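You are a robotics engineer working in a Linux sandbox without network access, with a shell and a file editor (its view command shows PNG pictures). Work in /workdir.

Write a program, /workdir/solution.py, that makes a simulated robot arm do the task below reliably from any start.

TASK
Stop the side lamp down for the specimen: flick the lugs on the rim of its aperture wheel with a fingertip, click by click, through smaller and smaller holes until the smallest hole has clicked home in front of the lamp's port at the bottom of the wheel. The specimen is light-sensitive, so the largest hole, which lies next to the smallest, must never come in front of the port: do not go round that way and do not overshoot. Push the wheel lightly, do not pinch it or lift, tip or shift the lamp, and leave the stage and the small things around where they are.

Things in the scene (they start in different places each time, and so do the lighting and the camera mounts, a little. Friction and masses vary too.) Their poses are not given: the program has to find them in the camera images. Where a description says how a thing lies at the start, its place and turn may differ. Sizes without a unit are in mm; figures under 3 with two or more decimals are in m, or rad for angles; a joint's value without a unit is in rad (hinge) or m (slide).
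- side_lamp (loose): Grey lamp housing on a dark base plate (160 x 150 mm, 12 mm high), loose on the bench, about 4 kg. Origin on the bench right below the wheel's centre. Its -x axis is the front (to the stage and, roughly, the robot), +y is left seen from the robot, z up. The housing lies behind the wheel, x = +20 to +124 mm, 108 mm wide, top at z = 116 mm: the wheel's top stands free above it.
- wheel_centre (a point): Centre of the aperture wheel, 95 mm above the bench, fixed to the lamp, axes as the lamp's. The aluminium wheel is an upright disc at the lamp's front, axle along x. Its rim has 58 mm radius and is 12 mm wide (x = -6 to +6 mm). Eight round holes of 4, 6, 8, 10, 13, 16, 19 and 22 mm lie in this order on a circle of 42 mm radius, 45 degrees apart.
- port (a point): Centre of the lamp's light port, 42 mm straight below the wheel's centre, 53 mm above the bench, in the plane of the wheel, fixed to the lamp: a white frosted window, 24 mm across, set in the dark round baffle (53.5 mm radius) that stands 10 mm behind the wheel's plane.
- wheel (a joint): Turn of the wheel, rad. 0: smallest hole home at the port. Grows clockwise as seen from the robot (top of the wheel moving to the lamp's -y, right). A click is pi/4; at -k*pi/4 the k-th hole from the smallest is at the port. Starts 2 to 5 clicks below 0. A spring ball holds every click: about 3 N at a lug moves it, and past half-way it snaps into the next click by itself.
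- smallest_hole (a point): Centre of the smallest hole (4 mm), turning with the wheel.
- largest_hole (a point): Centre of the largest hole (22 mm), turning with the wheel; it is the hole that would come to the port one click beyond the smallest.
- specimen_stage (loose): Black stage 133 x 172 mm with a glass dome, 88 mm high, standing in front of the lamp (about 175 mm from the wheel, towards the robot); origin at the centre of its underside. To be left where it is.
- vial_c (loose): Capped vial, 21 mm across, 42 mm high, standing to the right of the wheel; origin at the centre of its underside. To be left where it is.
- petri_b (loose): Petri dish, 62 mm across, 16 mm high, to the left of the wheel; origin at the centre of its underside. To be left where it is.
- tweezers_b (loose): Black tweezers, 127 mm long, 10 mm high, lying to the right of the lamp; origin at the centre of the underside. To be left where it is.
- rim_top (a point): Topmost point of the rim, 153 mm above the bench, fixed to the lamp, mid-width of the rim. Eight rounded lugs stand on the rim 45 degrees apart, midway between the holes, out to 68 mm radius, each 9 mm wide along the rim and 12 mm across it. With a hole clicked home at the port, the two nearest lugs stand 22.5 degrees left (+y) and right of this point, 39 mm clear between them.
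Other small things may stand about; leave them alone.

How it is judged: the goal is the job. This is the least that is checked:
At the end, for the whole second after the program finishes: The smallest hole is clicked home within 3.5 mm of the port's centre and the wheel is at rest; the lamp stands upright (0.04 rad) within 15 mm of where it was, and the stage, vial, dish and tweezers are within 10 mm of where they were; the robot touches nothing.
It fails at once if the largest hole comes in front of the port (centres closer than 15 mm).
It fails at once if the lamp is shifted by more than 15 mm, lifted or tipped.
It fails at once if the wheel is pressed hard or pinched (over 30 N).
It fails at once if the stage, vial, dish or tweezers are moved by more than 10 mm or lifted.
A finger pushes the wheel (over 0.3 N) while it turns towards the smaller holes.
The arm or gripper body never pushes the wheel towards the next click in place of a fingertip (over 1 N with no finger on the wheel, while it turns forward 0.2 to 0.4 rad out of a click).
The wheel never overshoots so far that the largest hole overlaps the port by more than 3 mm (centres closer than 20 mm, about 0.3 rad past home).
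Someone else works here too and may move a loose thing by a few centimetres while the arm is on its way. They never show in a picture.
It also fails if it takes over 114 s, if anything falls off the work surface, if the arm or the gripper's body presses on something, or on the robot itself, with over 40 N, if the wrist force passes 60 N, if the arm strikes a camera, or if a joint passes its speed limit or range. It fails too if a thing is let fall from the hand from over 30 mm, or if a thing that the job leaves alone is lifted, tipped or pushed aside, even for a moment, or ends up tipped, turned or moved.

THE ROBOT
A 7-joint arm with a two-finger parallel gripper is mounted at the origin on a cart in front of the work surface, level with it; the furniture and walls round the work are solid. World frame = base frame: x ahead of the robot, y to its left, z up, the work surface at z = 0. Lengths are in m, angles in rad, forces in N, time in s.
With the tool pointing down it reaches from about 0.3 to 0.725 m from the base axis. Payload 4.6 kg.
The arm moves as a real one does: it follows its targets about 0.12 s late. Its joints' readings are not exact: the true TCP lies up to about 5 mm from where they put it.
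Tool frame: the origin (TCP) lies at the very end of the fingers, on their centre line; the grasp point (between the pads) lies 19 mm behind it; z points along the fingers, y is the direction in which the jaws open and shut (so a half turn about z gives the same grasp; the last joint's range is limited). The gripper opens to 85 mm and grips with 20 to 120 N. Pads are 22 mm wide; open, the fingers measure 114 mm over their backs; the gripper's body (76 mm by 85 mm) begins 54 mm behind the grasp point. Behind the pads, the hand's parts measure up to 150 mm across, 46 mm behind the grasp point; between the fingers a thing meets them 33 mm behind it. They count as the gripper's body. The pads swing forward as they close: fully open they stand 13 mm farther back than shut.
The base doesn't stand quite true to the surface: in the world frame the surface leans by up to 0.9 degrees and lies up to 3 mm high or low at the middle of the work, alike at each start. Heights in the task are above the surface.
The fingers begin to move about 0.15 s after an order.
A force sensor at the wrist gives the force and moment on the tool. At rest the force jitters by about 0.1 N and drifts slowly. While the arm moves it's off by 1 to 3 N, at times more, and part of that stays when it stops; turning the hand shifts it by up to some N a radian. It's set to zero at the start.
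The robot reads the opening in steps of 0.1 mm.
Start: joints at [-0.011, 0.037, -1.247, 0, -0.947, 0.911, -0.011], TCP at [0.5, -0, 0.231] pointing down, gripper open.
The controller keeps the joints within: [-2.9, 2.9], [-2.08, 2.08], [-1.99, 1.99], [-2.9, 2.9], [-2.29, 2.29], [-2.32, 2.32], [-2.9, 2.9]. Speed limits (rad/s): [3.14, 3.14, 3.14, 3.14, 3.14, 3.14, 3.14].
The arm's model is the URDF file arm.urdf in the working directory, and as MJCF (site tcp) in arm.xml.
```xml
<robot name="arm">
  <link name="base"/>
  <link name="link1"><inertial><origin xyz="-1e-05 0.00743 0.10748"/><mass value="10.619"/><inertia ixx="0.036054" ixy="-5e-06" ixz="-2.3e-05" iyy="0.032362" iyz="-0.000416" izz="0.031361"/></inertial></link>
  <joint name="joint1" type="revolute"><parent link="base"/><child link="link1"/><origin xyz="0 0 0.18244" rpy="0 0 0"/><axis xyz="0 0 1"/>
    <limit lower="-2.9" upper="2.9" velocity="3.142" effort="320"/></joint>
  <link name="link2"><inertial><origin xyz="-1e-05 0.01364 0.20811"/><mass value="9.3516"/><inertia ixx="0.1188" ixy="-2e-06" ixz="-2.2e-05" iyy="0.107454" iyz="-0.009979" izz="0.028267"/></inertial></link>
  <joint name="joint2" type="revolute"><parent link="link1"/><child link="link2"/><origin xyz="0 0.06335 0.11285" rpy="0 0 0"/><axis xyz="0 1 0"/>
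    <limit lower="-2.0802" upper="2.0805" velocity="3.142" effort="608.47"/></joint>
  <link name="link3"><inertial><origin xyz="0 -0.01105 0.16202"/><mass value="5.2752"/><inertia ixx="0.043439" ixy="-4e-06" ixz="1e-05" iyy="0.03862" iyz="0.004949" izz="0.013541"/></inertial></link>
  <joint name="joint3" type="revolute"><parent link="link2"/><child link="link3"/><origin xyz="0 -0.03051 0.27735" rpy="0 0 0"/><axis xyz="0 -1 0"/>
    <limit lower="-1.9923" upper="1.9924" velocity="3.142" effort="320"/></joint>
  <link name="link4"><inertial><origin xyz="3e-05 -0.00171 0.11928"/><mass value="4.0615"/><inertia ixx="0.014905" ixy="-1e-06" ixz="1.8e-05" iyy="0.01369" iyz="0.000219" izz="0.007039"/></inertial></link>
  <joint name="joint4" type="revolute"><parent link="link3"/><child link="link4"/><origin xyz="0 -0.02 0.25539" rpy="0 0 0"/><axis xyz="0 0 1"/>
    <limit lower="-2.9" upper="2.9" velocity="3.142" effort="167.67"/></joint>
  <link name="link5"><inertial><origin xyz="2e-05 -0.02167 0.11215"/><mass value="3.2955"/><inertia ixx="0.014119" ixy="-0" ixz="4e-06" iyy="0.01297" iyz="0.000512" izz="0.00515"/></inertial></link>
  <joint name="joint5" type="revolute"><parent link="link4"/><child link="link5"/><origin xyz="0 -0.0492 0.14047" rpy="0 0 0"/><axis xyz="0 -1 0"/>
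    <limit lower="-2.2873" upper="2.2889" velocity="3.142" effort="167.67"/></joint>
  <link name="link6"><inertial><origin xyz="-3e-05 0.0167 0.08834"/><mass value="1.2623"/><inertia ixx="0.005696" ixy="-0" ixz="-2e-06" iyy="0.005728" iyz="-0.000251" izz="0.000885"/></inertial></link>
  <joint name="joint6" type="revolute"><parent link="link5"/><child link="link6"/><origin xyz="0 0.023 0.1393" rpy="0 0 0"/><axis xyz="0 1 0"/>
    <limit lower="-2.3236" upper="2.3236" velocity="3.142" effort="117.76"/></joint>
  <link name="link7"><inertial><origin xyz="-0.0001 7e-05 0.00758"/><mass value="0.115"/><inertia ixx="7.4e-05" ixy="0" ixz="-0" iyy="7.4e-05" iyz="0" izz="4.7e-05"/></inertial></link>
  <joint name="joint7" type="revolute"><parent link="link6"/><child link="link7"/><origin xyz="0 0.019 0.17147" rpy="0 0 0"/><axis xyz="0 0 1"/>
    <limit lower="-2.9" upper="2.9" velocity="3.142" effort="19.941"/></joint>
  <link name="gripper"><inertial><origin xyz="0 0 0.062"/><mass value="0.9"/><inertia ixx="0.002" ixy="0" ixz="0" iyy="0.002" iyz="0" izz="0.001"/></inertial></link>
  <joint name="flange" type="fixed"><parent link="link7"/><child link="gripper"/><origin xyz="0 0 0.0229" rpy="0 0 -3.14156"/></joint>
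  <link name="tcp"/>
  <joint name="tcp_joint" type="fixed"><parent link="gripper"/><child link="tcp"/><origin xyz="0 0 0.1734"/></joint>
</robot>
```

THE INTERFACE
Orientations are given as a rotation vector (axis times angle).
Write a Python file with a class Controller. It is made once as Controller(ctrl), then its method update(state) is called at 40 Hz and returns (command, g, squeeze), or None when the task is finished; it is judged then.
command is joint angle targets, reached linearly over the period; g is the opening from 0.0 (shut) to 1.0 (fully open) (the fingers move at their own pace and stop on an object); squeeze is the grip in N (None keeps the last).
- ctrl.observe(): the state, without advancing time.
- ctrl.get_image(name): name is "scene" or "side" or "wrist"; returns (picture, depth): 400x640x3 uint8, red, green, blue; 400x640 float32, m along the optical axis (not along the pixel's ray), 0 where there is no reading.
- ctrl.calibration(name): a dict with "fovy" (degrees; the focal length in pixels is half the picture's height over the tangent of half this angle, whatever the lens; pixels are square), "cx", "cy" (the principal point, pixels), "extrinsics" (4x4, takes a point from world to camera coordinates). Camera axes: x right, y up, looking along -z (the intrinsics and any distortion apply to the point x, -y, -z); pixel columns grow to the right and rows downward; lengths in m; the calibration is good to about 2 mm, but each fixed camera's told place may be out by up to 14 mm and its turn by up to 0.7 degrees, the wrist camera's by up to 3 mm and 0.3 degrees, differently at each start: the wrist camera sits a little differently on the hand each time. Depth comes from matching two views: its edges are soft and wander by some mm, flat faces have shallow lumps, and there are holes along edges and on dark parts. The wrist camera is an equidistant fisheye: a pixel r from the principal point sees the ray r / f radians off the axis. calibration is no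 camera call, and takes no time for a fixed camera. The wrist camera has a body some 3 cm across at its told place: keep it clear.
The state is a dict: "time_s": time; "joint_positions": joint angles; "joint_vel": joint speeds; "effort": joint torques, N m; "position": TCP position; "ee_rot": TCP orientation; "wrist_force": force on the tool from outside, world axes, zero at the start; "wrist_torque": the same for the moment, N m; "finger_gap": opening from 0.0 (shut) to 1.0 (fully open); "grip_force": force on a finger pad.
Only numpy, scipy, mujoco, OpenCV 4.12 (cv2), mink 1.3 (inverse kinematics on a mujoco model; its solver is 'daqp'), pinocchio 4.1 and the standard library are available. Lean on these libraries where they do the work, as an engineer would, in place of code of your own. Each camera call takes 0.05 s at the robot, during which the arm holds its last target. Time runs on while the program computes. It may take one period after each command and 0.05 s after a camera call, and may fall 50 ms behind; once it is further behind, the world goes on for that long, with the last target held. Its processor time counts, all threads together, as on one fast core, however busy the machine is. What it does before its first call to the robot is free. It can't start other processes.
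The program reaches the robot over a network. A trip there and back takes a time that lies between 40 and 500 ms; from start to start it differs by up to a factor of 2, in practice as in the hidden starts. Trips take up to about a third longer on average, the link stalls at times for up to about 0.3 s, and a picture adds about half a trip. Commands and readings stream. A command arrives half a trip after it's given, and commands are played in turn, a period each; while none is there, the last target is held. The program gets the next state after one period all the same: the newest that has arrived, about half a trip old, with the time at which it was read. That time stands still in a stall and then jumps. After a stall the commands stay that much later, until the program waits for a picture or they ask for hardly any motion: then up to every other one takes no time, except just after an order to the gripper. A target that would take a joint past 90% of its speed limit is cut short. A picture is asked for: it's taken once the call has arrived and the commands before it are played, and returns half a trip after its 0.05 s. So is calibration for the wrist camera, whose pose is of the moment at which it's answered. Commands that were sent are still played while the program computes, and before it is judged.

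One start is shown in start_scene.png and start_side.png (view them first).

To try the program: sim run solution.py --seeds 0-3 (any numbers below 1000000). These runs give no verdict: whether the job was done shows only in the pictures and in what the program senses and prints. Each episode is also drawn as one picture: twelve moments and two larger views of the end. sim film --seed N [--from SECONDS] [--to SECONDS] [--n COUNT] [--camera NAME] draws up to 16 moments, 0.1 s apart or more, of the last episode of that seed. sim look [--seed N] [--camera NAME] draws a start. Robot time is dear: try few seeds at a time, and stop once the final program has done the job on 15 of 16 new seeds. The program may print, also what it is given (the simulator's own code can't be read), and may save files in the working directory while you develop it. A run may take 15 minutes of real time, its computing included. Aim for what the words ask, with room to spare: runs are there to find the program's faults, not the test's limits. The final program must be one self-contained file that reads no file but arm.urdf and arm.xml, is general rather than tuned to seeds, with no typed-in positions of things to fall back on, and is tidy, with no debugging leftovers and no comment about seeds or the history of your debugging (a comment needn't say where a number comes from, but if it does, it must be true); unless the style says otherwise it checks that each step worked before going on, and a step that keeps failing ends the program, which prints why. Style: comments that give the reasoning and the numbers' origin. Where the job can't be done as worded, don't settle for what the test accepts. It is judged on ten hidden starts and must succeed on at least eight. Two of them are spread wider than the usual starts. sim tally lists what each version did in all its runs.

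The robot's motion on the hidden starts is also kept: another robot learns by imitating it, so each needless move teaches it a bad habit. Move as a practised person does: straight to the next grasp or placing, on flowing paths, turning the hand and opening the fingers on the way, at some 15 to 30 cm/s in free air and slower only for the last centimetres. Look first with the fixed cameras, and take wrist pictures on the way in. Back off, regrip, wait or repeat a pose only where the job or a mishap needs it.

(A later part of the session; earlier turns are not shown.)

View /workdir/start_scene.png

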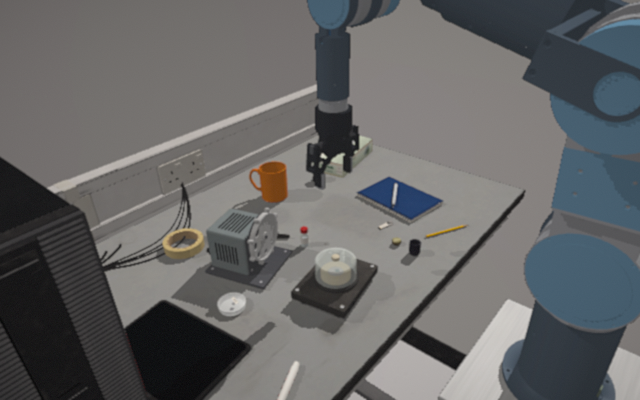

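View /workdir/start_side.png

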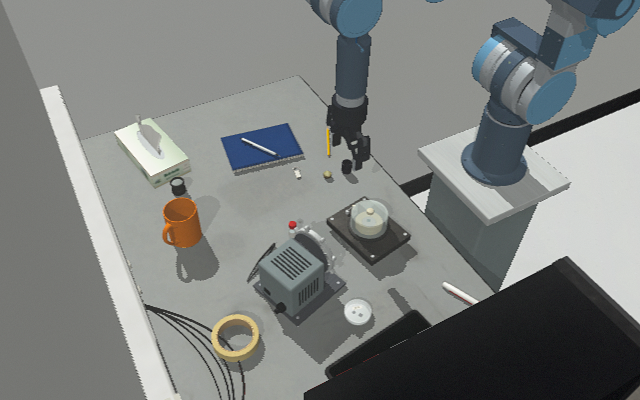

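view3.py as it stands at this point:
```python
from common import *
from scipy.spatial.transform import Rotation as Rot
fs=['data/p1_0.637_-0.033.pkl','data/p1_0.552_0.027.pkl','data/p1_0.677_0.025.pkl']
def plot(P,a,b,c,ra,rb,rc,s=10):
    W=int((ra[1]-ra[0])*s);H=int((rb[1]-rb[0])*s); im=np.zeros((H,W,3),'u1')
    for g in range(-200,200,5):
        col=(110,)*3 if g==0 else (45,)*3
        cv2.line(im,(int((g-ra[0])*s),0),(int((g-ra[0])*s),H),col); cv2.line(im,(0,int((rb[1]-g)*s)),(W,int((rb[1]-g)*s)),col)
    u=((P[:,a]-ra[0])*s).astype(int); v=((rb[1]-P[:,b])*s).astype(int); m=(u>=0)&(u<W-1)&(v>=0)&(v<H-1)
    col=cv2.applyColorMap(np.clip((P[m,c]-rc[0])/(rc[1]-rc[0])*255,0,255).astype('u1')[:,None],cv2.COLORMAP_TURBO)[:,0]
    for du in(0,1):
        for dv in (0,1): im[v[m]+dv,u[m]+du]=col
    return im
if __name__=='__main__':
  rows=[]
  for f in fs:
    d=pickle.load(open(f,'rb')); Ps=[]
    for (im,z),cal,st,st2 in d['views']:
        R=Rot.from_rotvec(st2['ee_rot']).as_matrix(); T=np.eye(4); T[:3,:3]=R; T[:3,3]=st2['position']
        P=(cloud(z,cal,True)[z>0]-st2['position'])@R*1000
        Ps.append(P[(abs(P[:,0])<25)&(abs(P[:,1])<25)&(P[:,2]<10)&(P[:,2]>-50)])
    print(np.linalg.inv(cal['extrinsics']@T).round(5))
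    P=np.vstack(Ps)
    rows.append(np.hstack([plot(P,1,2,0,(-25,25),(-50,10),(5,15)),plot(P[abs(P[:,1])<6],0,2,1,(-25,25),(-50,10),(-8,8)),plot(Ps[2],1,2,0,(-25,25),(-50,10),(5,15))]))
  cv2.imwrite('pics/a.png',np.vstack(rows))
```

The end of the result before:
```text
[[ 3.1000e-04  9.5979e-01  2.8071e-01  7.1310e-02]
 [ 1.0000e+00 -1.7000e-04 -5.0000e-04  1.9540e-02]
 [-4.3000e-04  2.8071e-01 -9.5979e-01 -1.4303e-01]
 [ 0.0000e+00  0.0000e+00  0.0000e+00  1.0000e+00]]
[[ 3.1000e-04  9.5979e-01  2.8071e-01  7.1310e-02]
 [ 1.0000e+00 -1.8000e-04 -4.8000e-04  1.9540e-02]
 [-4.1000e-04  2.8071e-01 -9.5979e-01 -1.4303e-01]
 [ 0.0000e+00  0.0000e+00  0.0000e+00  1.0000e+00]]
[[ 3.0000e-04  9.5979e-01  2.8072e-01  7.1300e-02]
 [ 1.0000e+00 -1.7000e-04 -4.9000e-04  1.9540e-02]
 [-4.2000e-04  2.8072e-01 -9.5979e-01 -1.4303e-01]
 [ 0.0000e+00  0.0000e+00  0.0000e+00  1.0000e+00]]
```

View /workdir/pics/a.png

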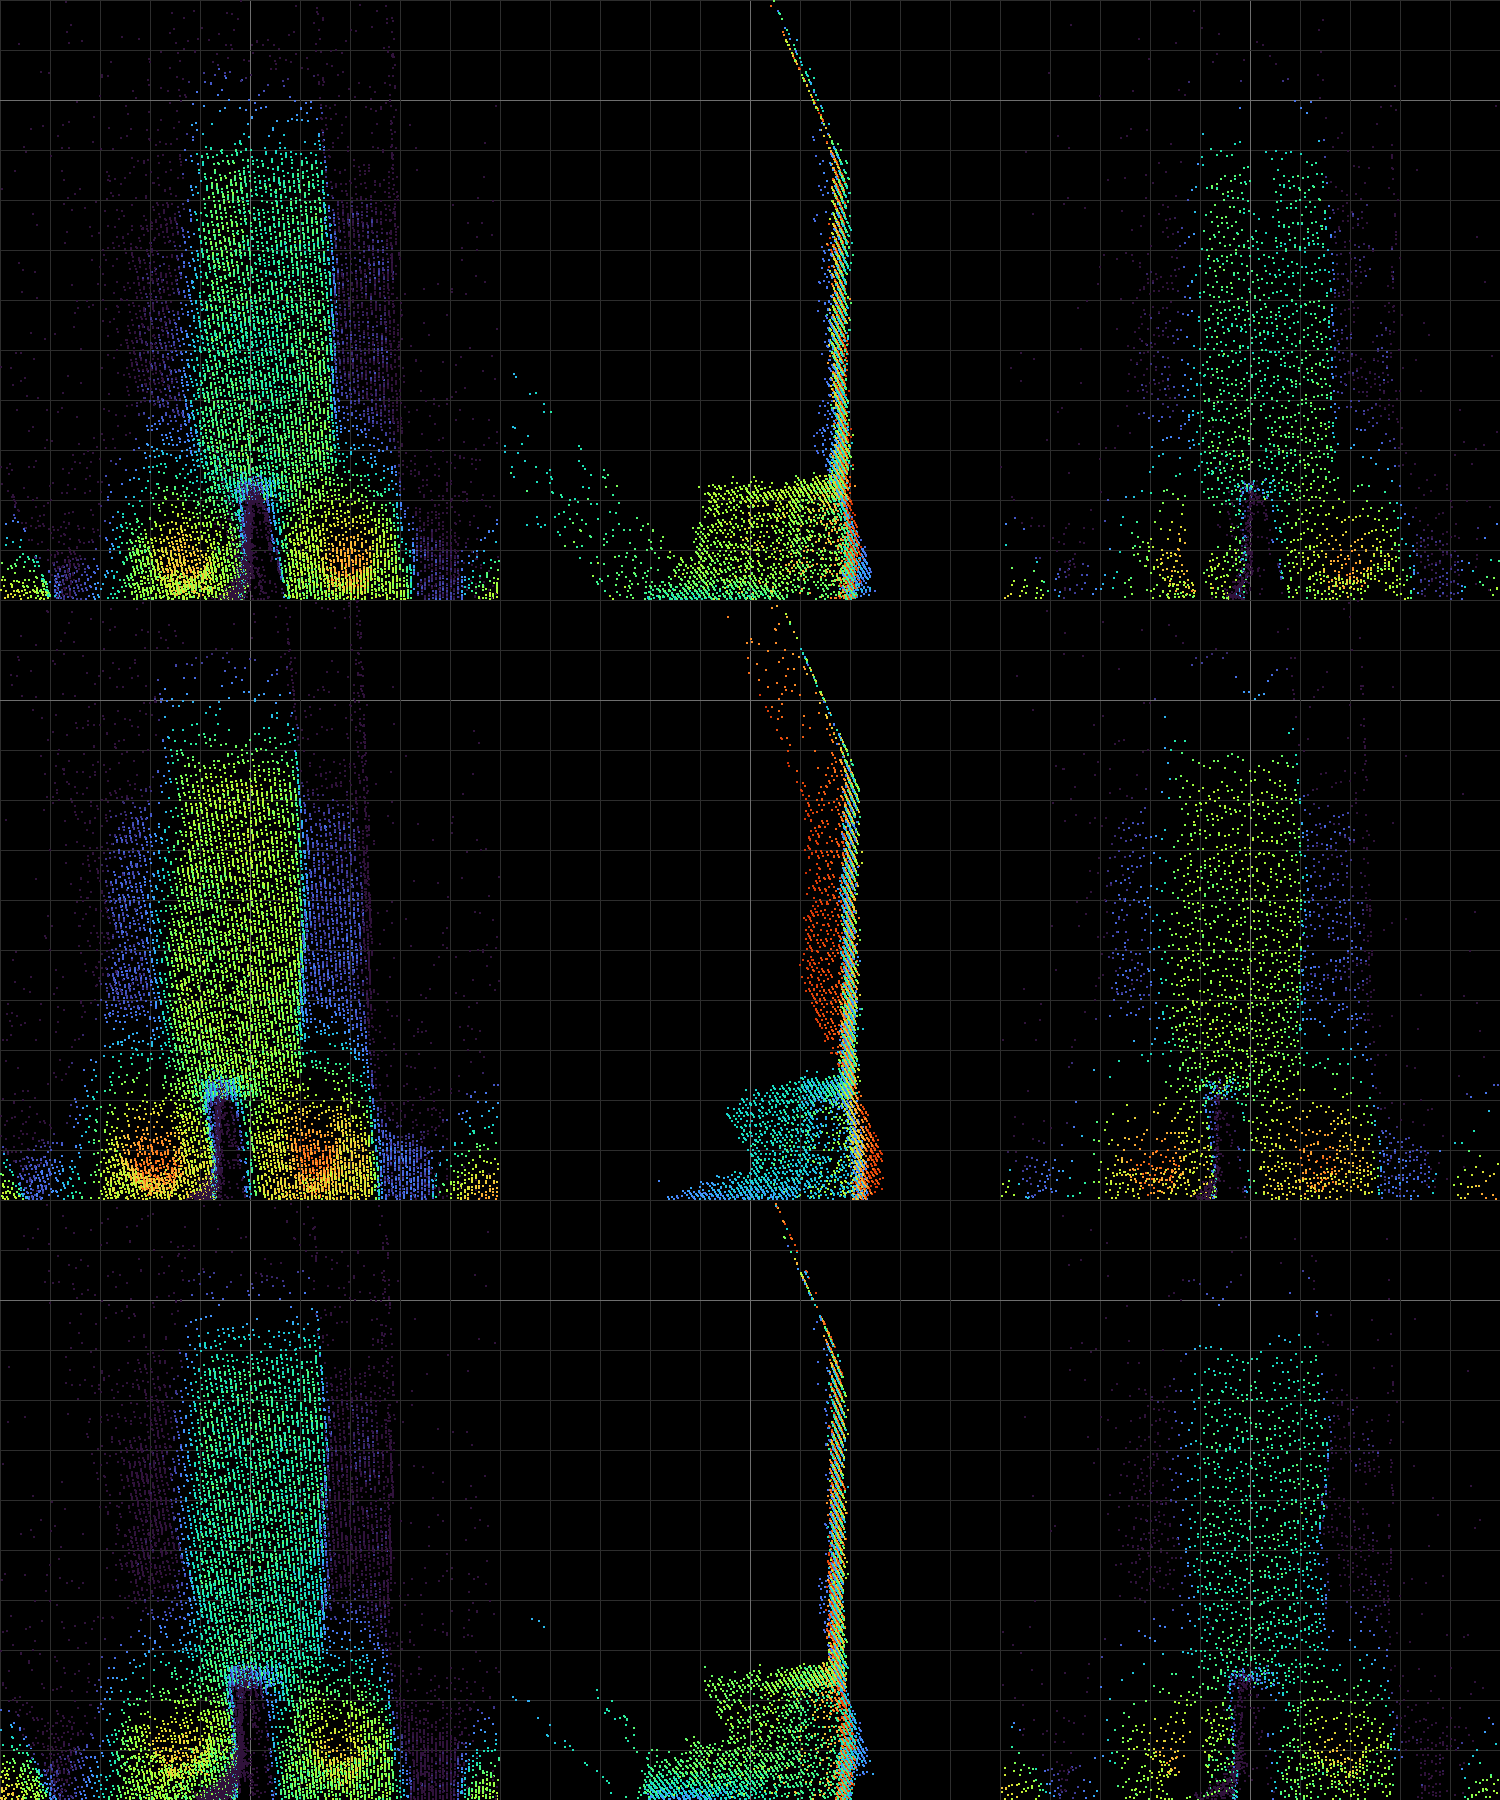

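```bash
cd /workdir; cat > view4.py <<'E'
from view3 import *
from scipy.optimize import least_squares
def plane(P):
    P=P[(P[:,0]>.35)&(P[:,0]<.9)&(abs(P[:,1])<.25)&(abs(P[:,2])<.03)]
    A=np.c_[P[:,:2]-[.6,0],np.ones(len(P))]; e=P[:,2]
    for tol in(.03,.008,.004,.002,.002):
        m=abs(e)<tol; c=np.linalg.lstsq(A[m],P[m,2],rcond=None)[0]; e=P[:,2]-A@c
    return c,e[m].std()
def sdf(p):
    x,y,z=p.T; r=np.hypot(y,z-95)
    def two(a,b): return np.hypot(np.maximum(a,0),np.maximum(b,0))+np.minimum(np.maximum(a,b),0)
    w=two(abs(x)-6,r-58)
    h=two(two(abs(x-72)-52,abs(y)-54),z-116)
    b=two(two(abs(x-50)-80,abs(y)-75),z-12)
    return np.minimum(np.minimum(w,h),np.minimum(b,z))
if __name__=='__main__':
  rows=[]
  for f in fs:
    d=pickle.load(open(f,'rb'))
    print('start',plane(cloud(d['wrist'][1],d['wrist_cal'],True)[d['wrist'][1]>0]))
    Q=[]
    for (im,z),cal,st,st2 in d['views']:
        P=cloud(z,cal,True)[z>0]; c,s=plane(P)
        x,y,a=d['coarse']; n=np.array([-c[0],-c[1],1]); R0=Rot.align_vectors([n],[[0,0,1]])[0].as_matrix()
        def tf(v,P):
            R=R0@Rot.from_euler('z',v[3]).as_matrix(); return (P*1000-v[:3])@R
        v=np.array([x*1000,y*1000,(c@[x-.6,y,1])*1000,a])
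        for sc in(8,3,1):
            p=tf(v,P); m=(p[:,2]>30)&(p[:,2]<170)&(abs(sdf(p))<3*sc+3)
            v=least_squares(lambda v:sdf(tf(v,P[m][::3])),v,loss='cauchy',f_scale=sc,x_scale=[1,1,1,.01]).x
        print(c.round(4),round(s,4),v.round(3),'table z',round(c@[v[0]/1000-.6,v[1]/1000,1]*1000,2))
        Q.append(tf(v,P))
    p=np.vstack([Q[2],Q[4]]); p=p[(p[:,2]>20)&(p[:,2]<172)&(abs(p[:,1])<80)&(p[:,0]>-20)&(p[:,0]<50)]
    q=p[(p[:,0]<7)]; q=q[np.argsort(-q[:,0])]
    rr=np.c_[p[:,0],np.hypot(p[:,1],p[:,2]-95),p[:,2]]
    rows.append(np.hstack([plot(q,1,2,0,(-80,80),(50,172),(-10,6),5),plot(rr,0,1,2,(-20,41),(9,70),(40,160),10),plot(p[p[:,2]>145],1,0,2,(-40,40),(-20,41),(145,165),10)]))
  cv2.imwrite('pics/a.png',np.vstack(rows))
E
python3 view4.py
```

View /workdir/pics/a.png

```text
start (array([-0.02500081, -0.0015447 , -0.00098323]), np.float64(0.0007842768360506007))
[-0.025  -0.0114 -0.0004] 0.0008 [ 6.40745e+02 -3.45750e+01 -9.34000e-01  2.60000e-02] table z -1.02
[-0.0251 -0.0112  0.0001] 0.0008 [ 6.40821e+02 -3.48880e+01 -2.82000e-01  2.80000e-02] table z -0.5
[-0.0256 -0.0104  0.0001] 0.0008 [ 6.40518e+02 -3.42450e+01 -3.39000e-01  2.70000e-02] table z -0.63
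[-0.0257 -0.009   0.0007] 0.0008 [ 6.40739e+02 -3.42430e+01  2.30000e-01  2.60000e-02] table z -0.03
[-0.0251 -0.0107 -0.0007] 0.0008 [ 6.40085e+02 -3.45030e+01 -1.07400e+00  2.30000e-02] table z -1.29
start (array([-0.02545074, -0.00434515,  0.00040228]), np.float64(0.0007890719802525876))
[-0.0222 -0.0069 -0.0001] 0.0008 [5.50897e+02 2.31030e+01 4.81000e-01 5.61000e-01] table z 0.81
[-0.0219 -0.0076  0.0002] 0.0008 [551.541  22.596   0.883   0.56 ] table z 1.12
[-0.0219 -0.007   0.0005] 0.0008 [551.142  23.153   1.081   0.56 ] table z 1.41
[-0.0235 -0.0068  0.0011] 0.0008 [550.943  22.438   1.705   0.555] table z 2.1
[-0.0205 -0.0057  0.0001] 0.0008 [551.128  24.132   0.605   0.563] table z 0.93
start (array([-0.02394996, -0.00783273, -0.00138277]), np.float64(0.0007885102382339455))
[-0.0237 -0.0056  0.    ] 0.0008 [ 6.5632e+02  1.6923e+01 -1.5140e+00 -2.9400e-01] table z -1.43
[-0.0242 -0.0052  0.0003] 0.0008 [ 6.56341e+02  1.69090e+01 -1.29500e+00 -2.94000e-01] table z -1.2
[-0.0243 -0.0047  0.0002] 0.0008 [ 6.55975e+02  1.72700e+01 -1.31500e+00 -2.94000e-01] table z -1.23
[-0.0241 -0.0026  0.0007] 0.0008 [ 6.67465e+02  1.47620e+01 -1.07900e+00 -2.90000e-01] table z -0.95
[-0.0239 -0.007  -0.0002] 0.0008 [ 6.55679e+02  1.62480e+01 -1.65700e+00 -2.95000e-01] table z -1.62
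```

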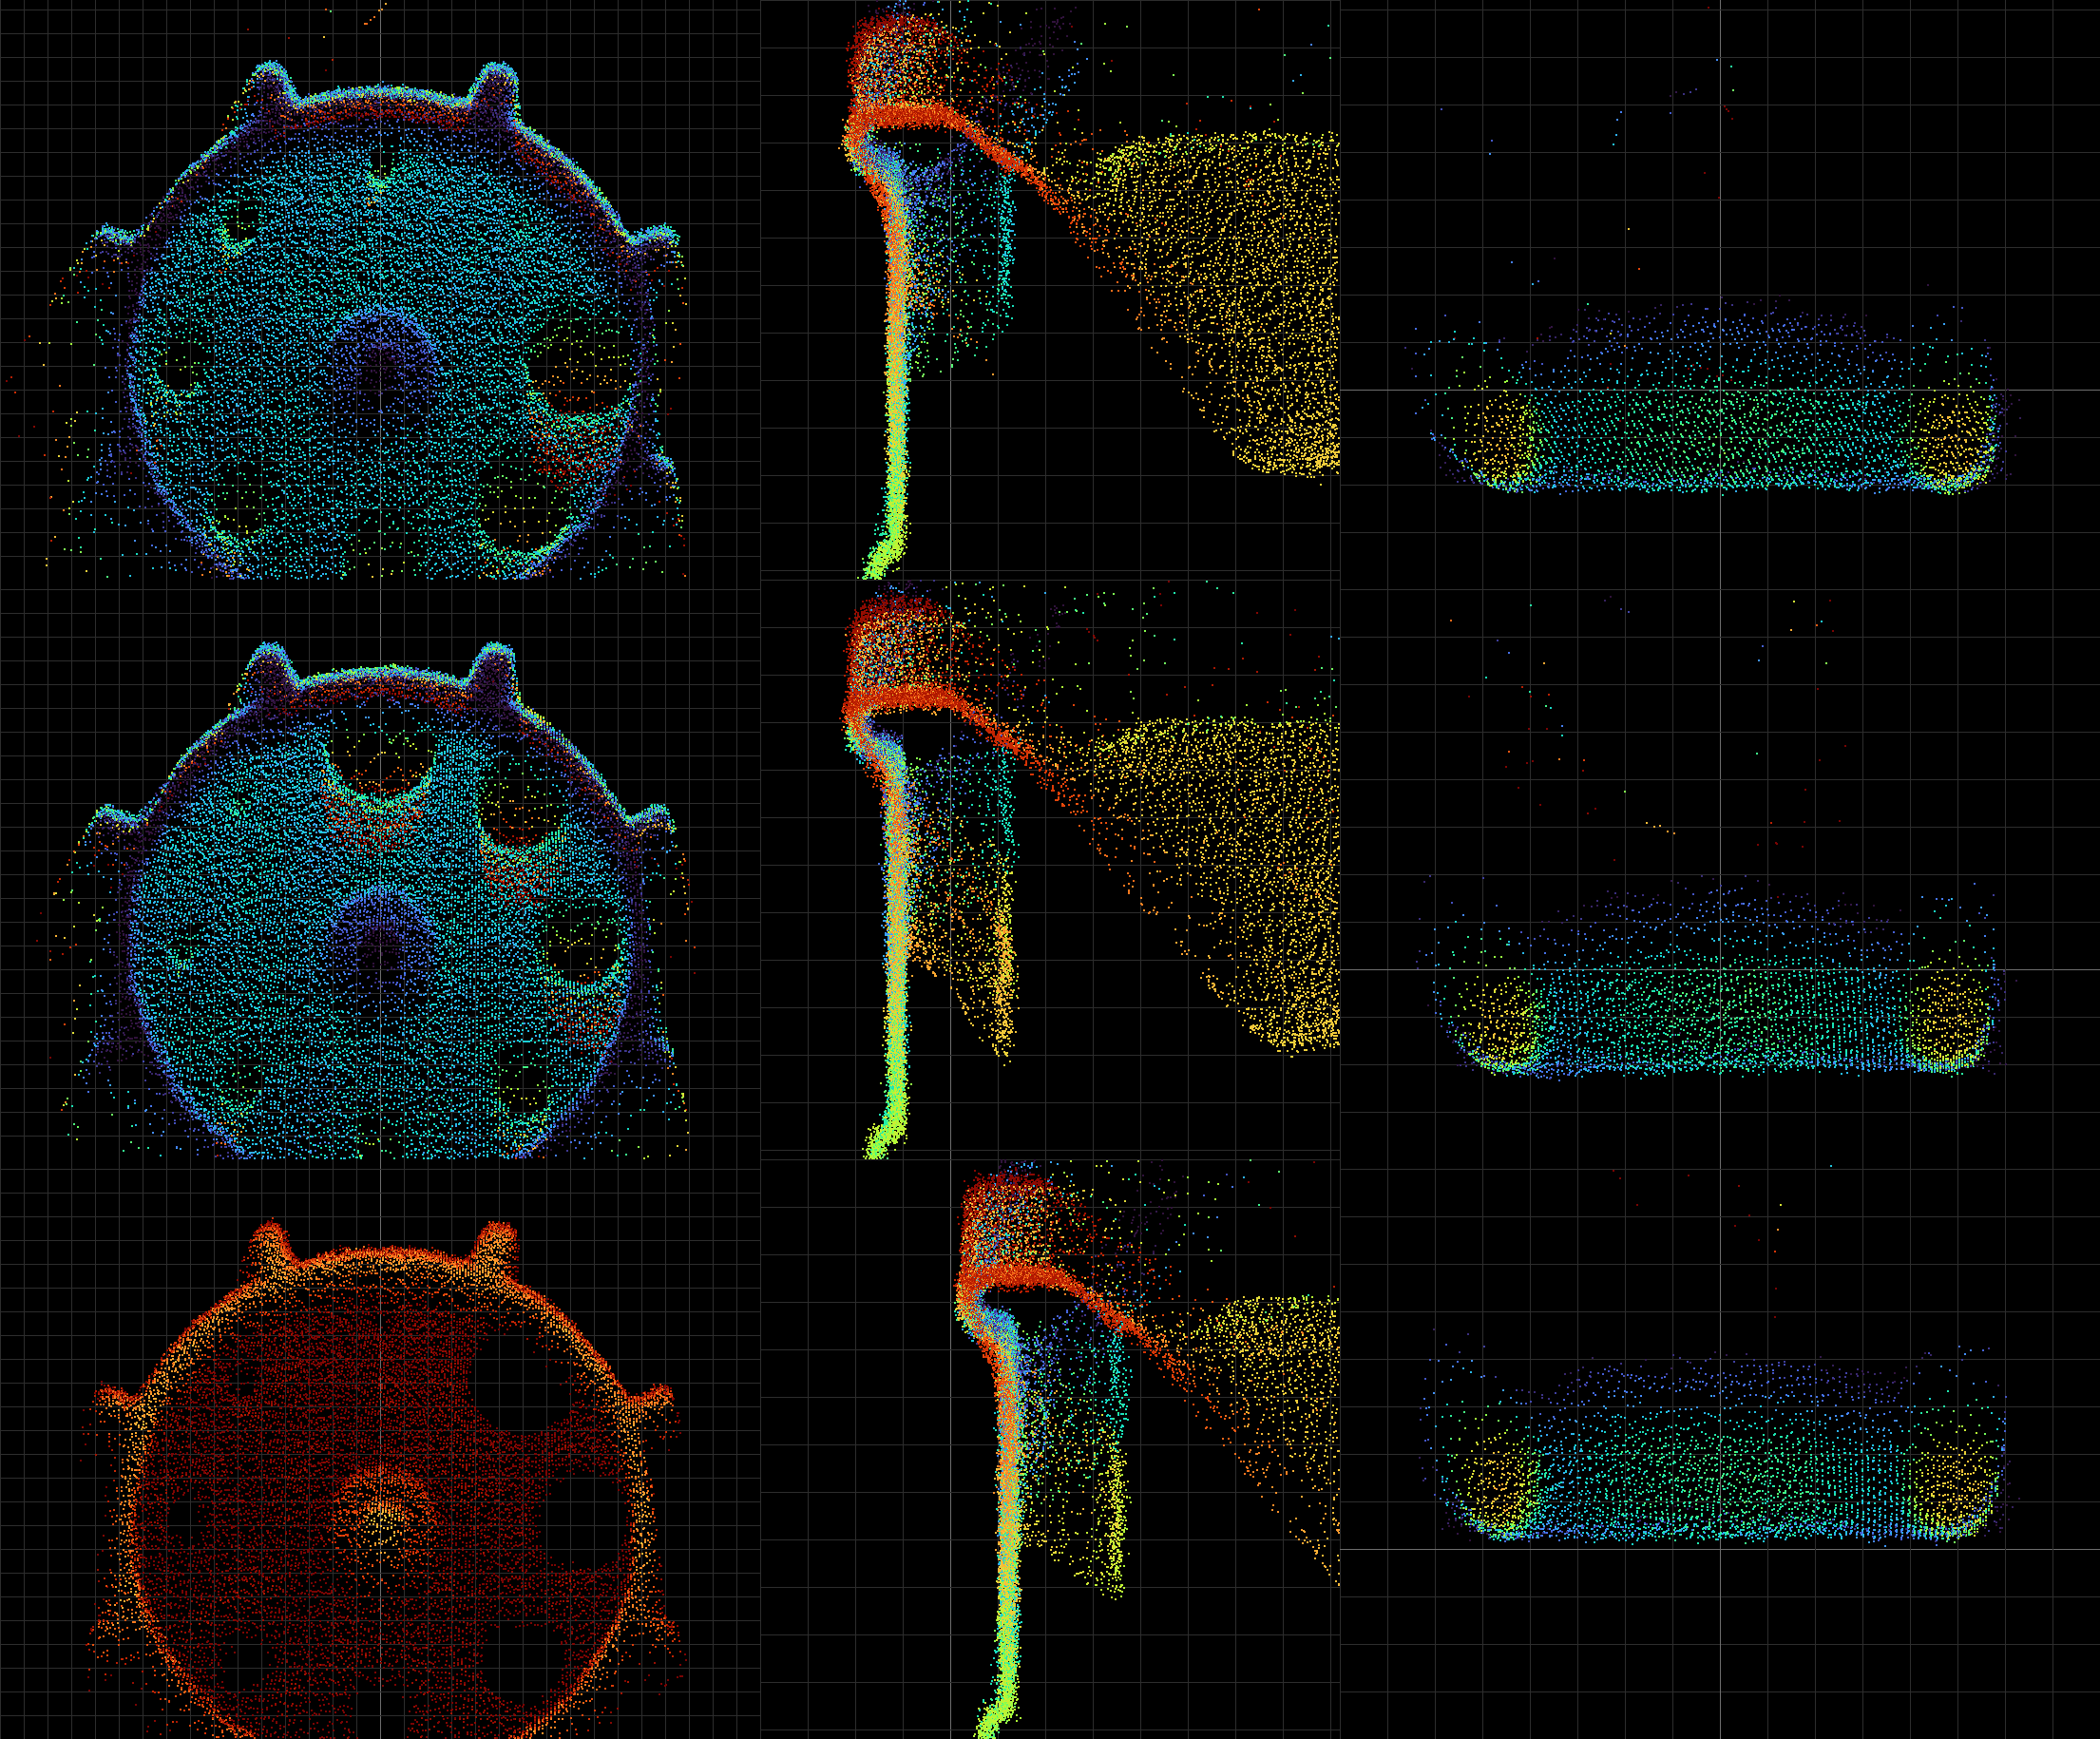

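```bash
cd /workdir; cat > view5.py <<'E'
from view3 import *
rows=[]
for f in fs:
    d=pickle.load(open(f,'rb')); Ps=[]
    for (im,z),cal,st,st2 in d['views']:
        R=Rot.from_rotvec(st2['ee_rot']).as_matrix()
        P=(cloud(z,cal,True)[z>0]-st2['position'])@R*1000
        Ps.append(P[(abs(P[:,0])<45)&(abs(P[:,1])<80)&(P[:,2]<10)])
    P=Ps[0]; P=P[np.argsort(P[:,0])]
    rows.append(np.hstack([plot(P,1,2,0,(-75,75),(-110,10),(0,25),5),cv2.resize(np.clip(d['views'][0][0][0][200:,50:500,::-1]*3.,0,255).astype('u1'),(1350,600),interpolation=cv2.INTER_CUBIC)]))
cv2.imwrite('pics/a.png',np.vstack(rows))
E
python3 view5.py
```

View /workdir/pics/a.png

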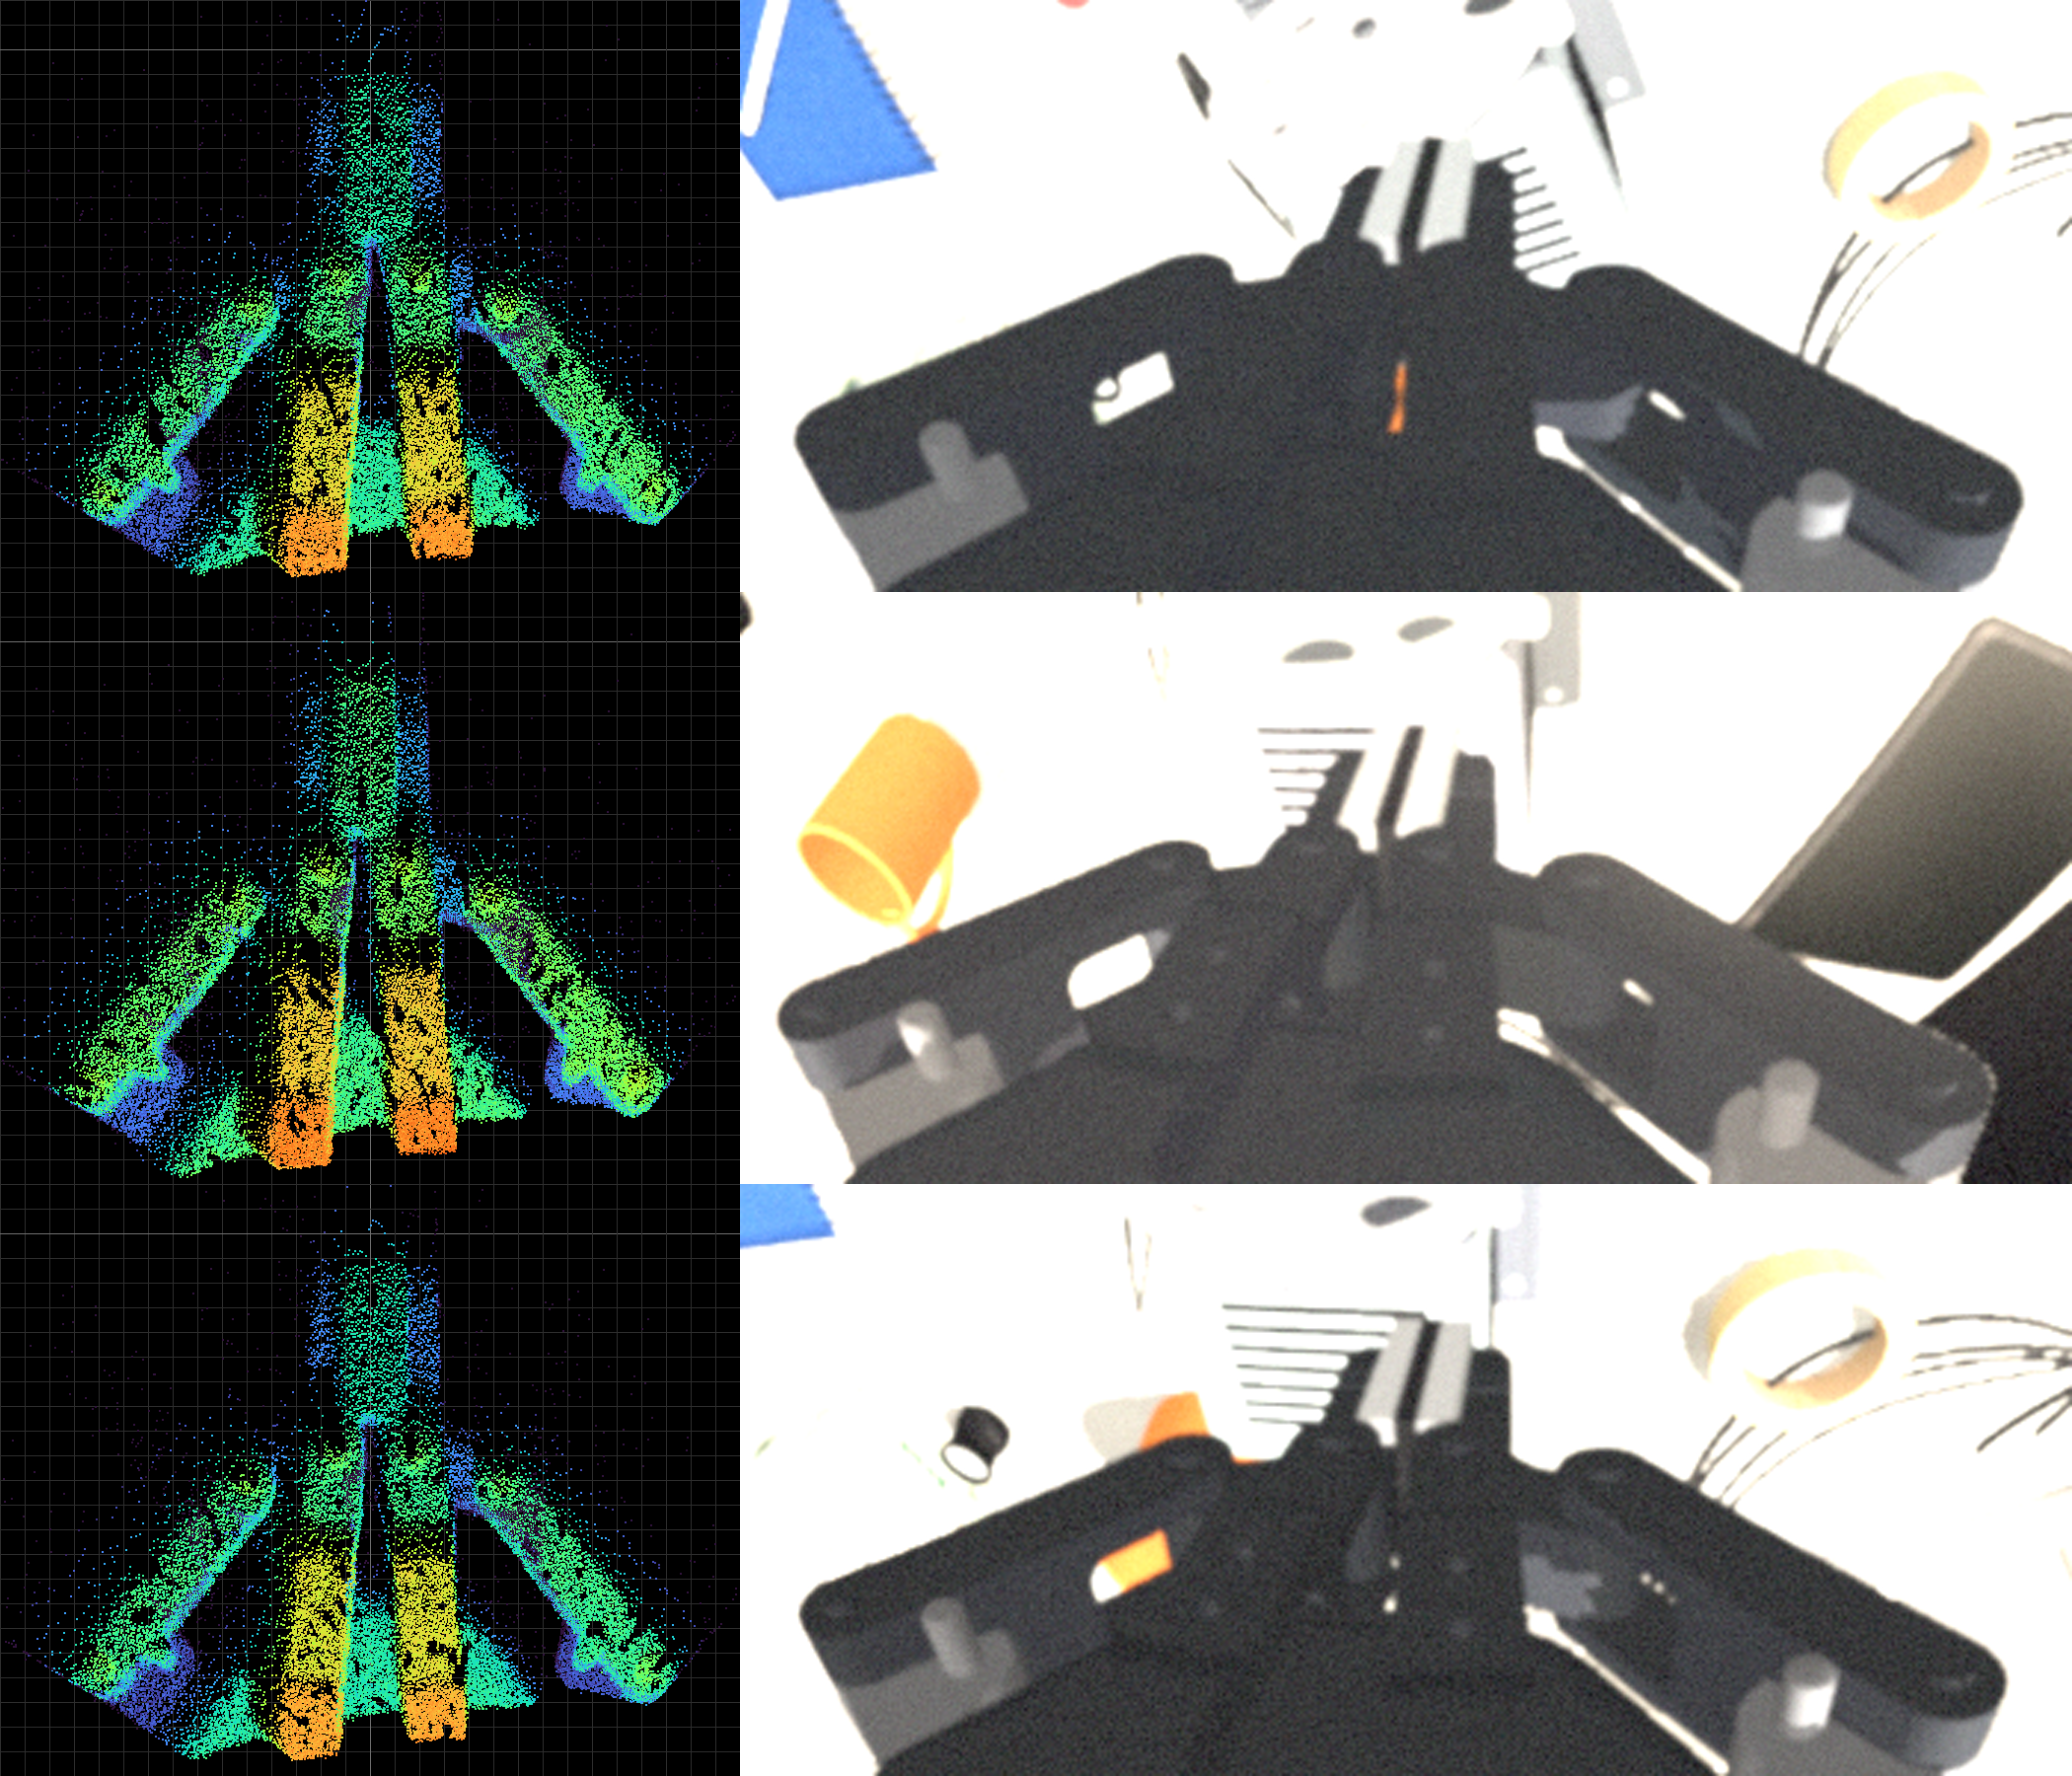

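```bash
cd /workdir; cat > view6.py <<'E'
from view3 import *
rows=[]
for i in range(6):
    d=pickle.load(open(f'data/s{i}.pkl','rb')); st=d['state']; im,z=d['wrist']; cal=d['wrist_cal']
    R=Rot.from_rotvec(st['ee_rot']).as_matrix()
    P=(cloud(z,cal,True)[z>0]-st['position'])@R*1000
    Q=P[(P[:,1]<-35)&(P[:,1]>-60)&(P[:,2]<0)&(P[:,2]>-60)&(abs(P[:,0])<20)]
    m=(abs(Q[:,0])<5)&(Q[:,2]>-45)&(Q[:,2]<-25); y0=np.median(Q[m,1]); print(y0)
    # re-project colour onto the pad's inner plane
    X,Z=np.meshgrid(np.arange(-20,20,.1),np.arange(0,-60,-.1)); W=np.stack([X,0*X+y0,Z],-1)/1000@R.T+st['position']
    C=W@cal['extrinsics'][:3,:3].T+cal['extrinsics'][:3,3]; f=200/np.tan(np.radians(cal['fovy'])/2)
    r=np.hypot(C[...,0],C[...,1]); k=f*np.arctan2(r,-C[...,2])/r
    w=cv2.remap(im[...,::-1].copy(),(cal['cx']+k*C[...,0]).astype('f4'),(cal['cy']-k*C[...,1]).astype('f4'),cv2.INTER_CUBIC)
    w=np.clip(w*1.7,0,255).astype('u1'); w[::50]=(0,120,0); w[:,::50]=(0,120,0)
    rows.append(np.vstack([plot(Q,0,2,1,(-20,20),(-60,0),(y0-5,y0+3),10),w]))
cv2.imwrite('pics/a.png',np.hstack(rows[:5]))
E
python3 view6.py
```

View /workdir/pics/a.png

```text
-41.38716076958232
-44.00178232835586
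-41.98229552650245
-42.61349918822894
-42.2905955871206
-41.83203180974678
```

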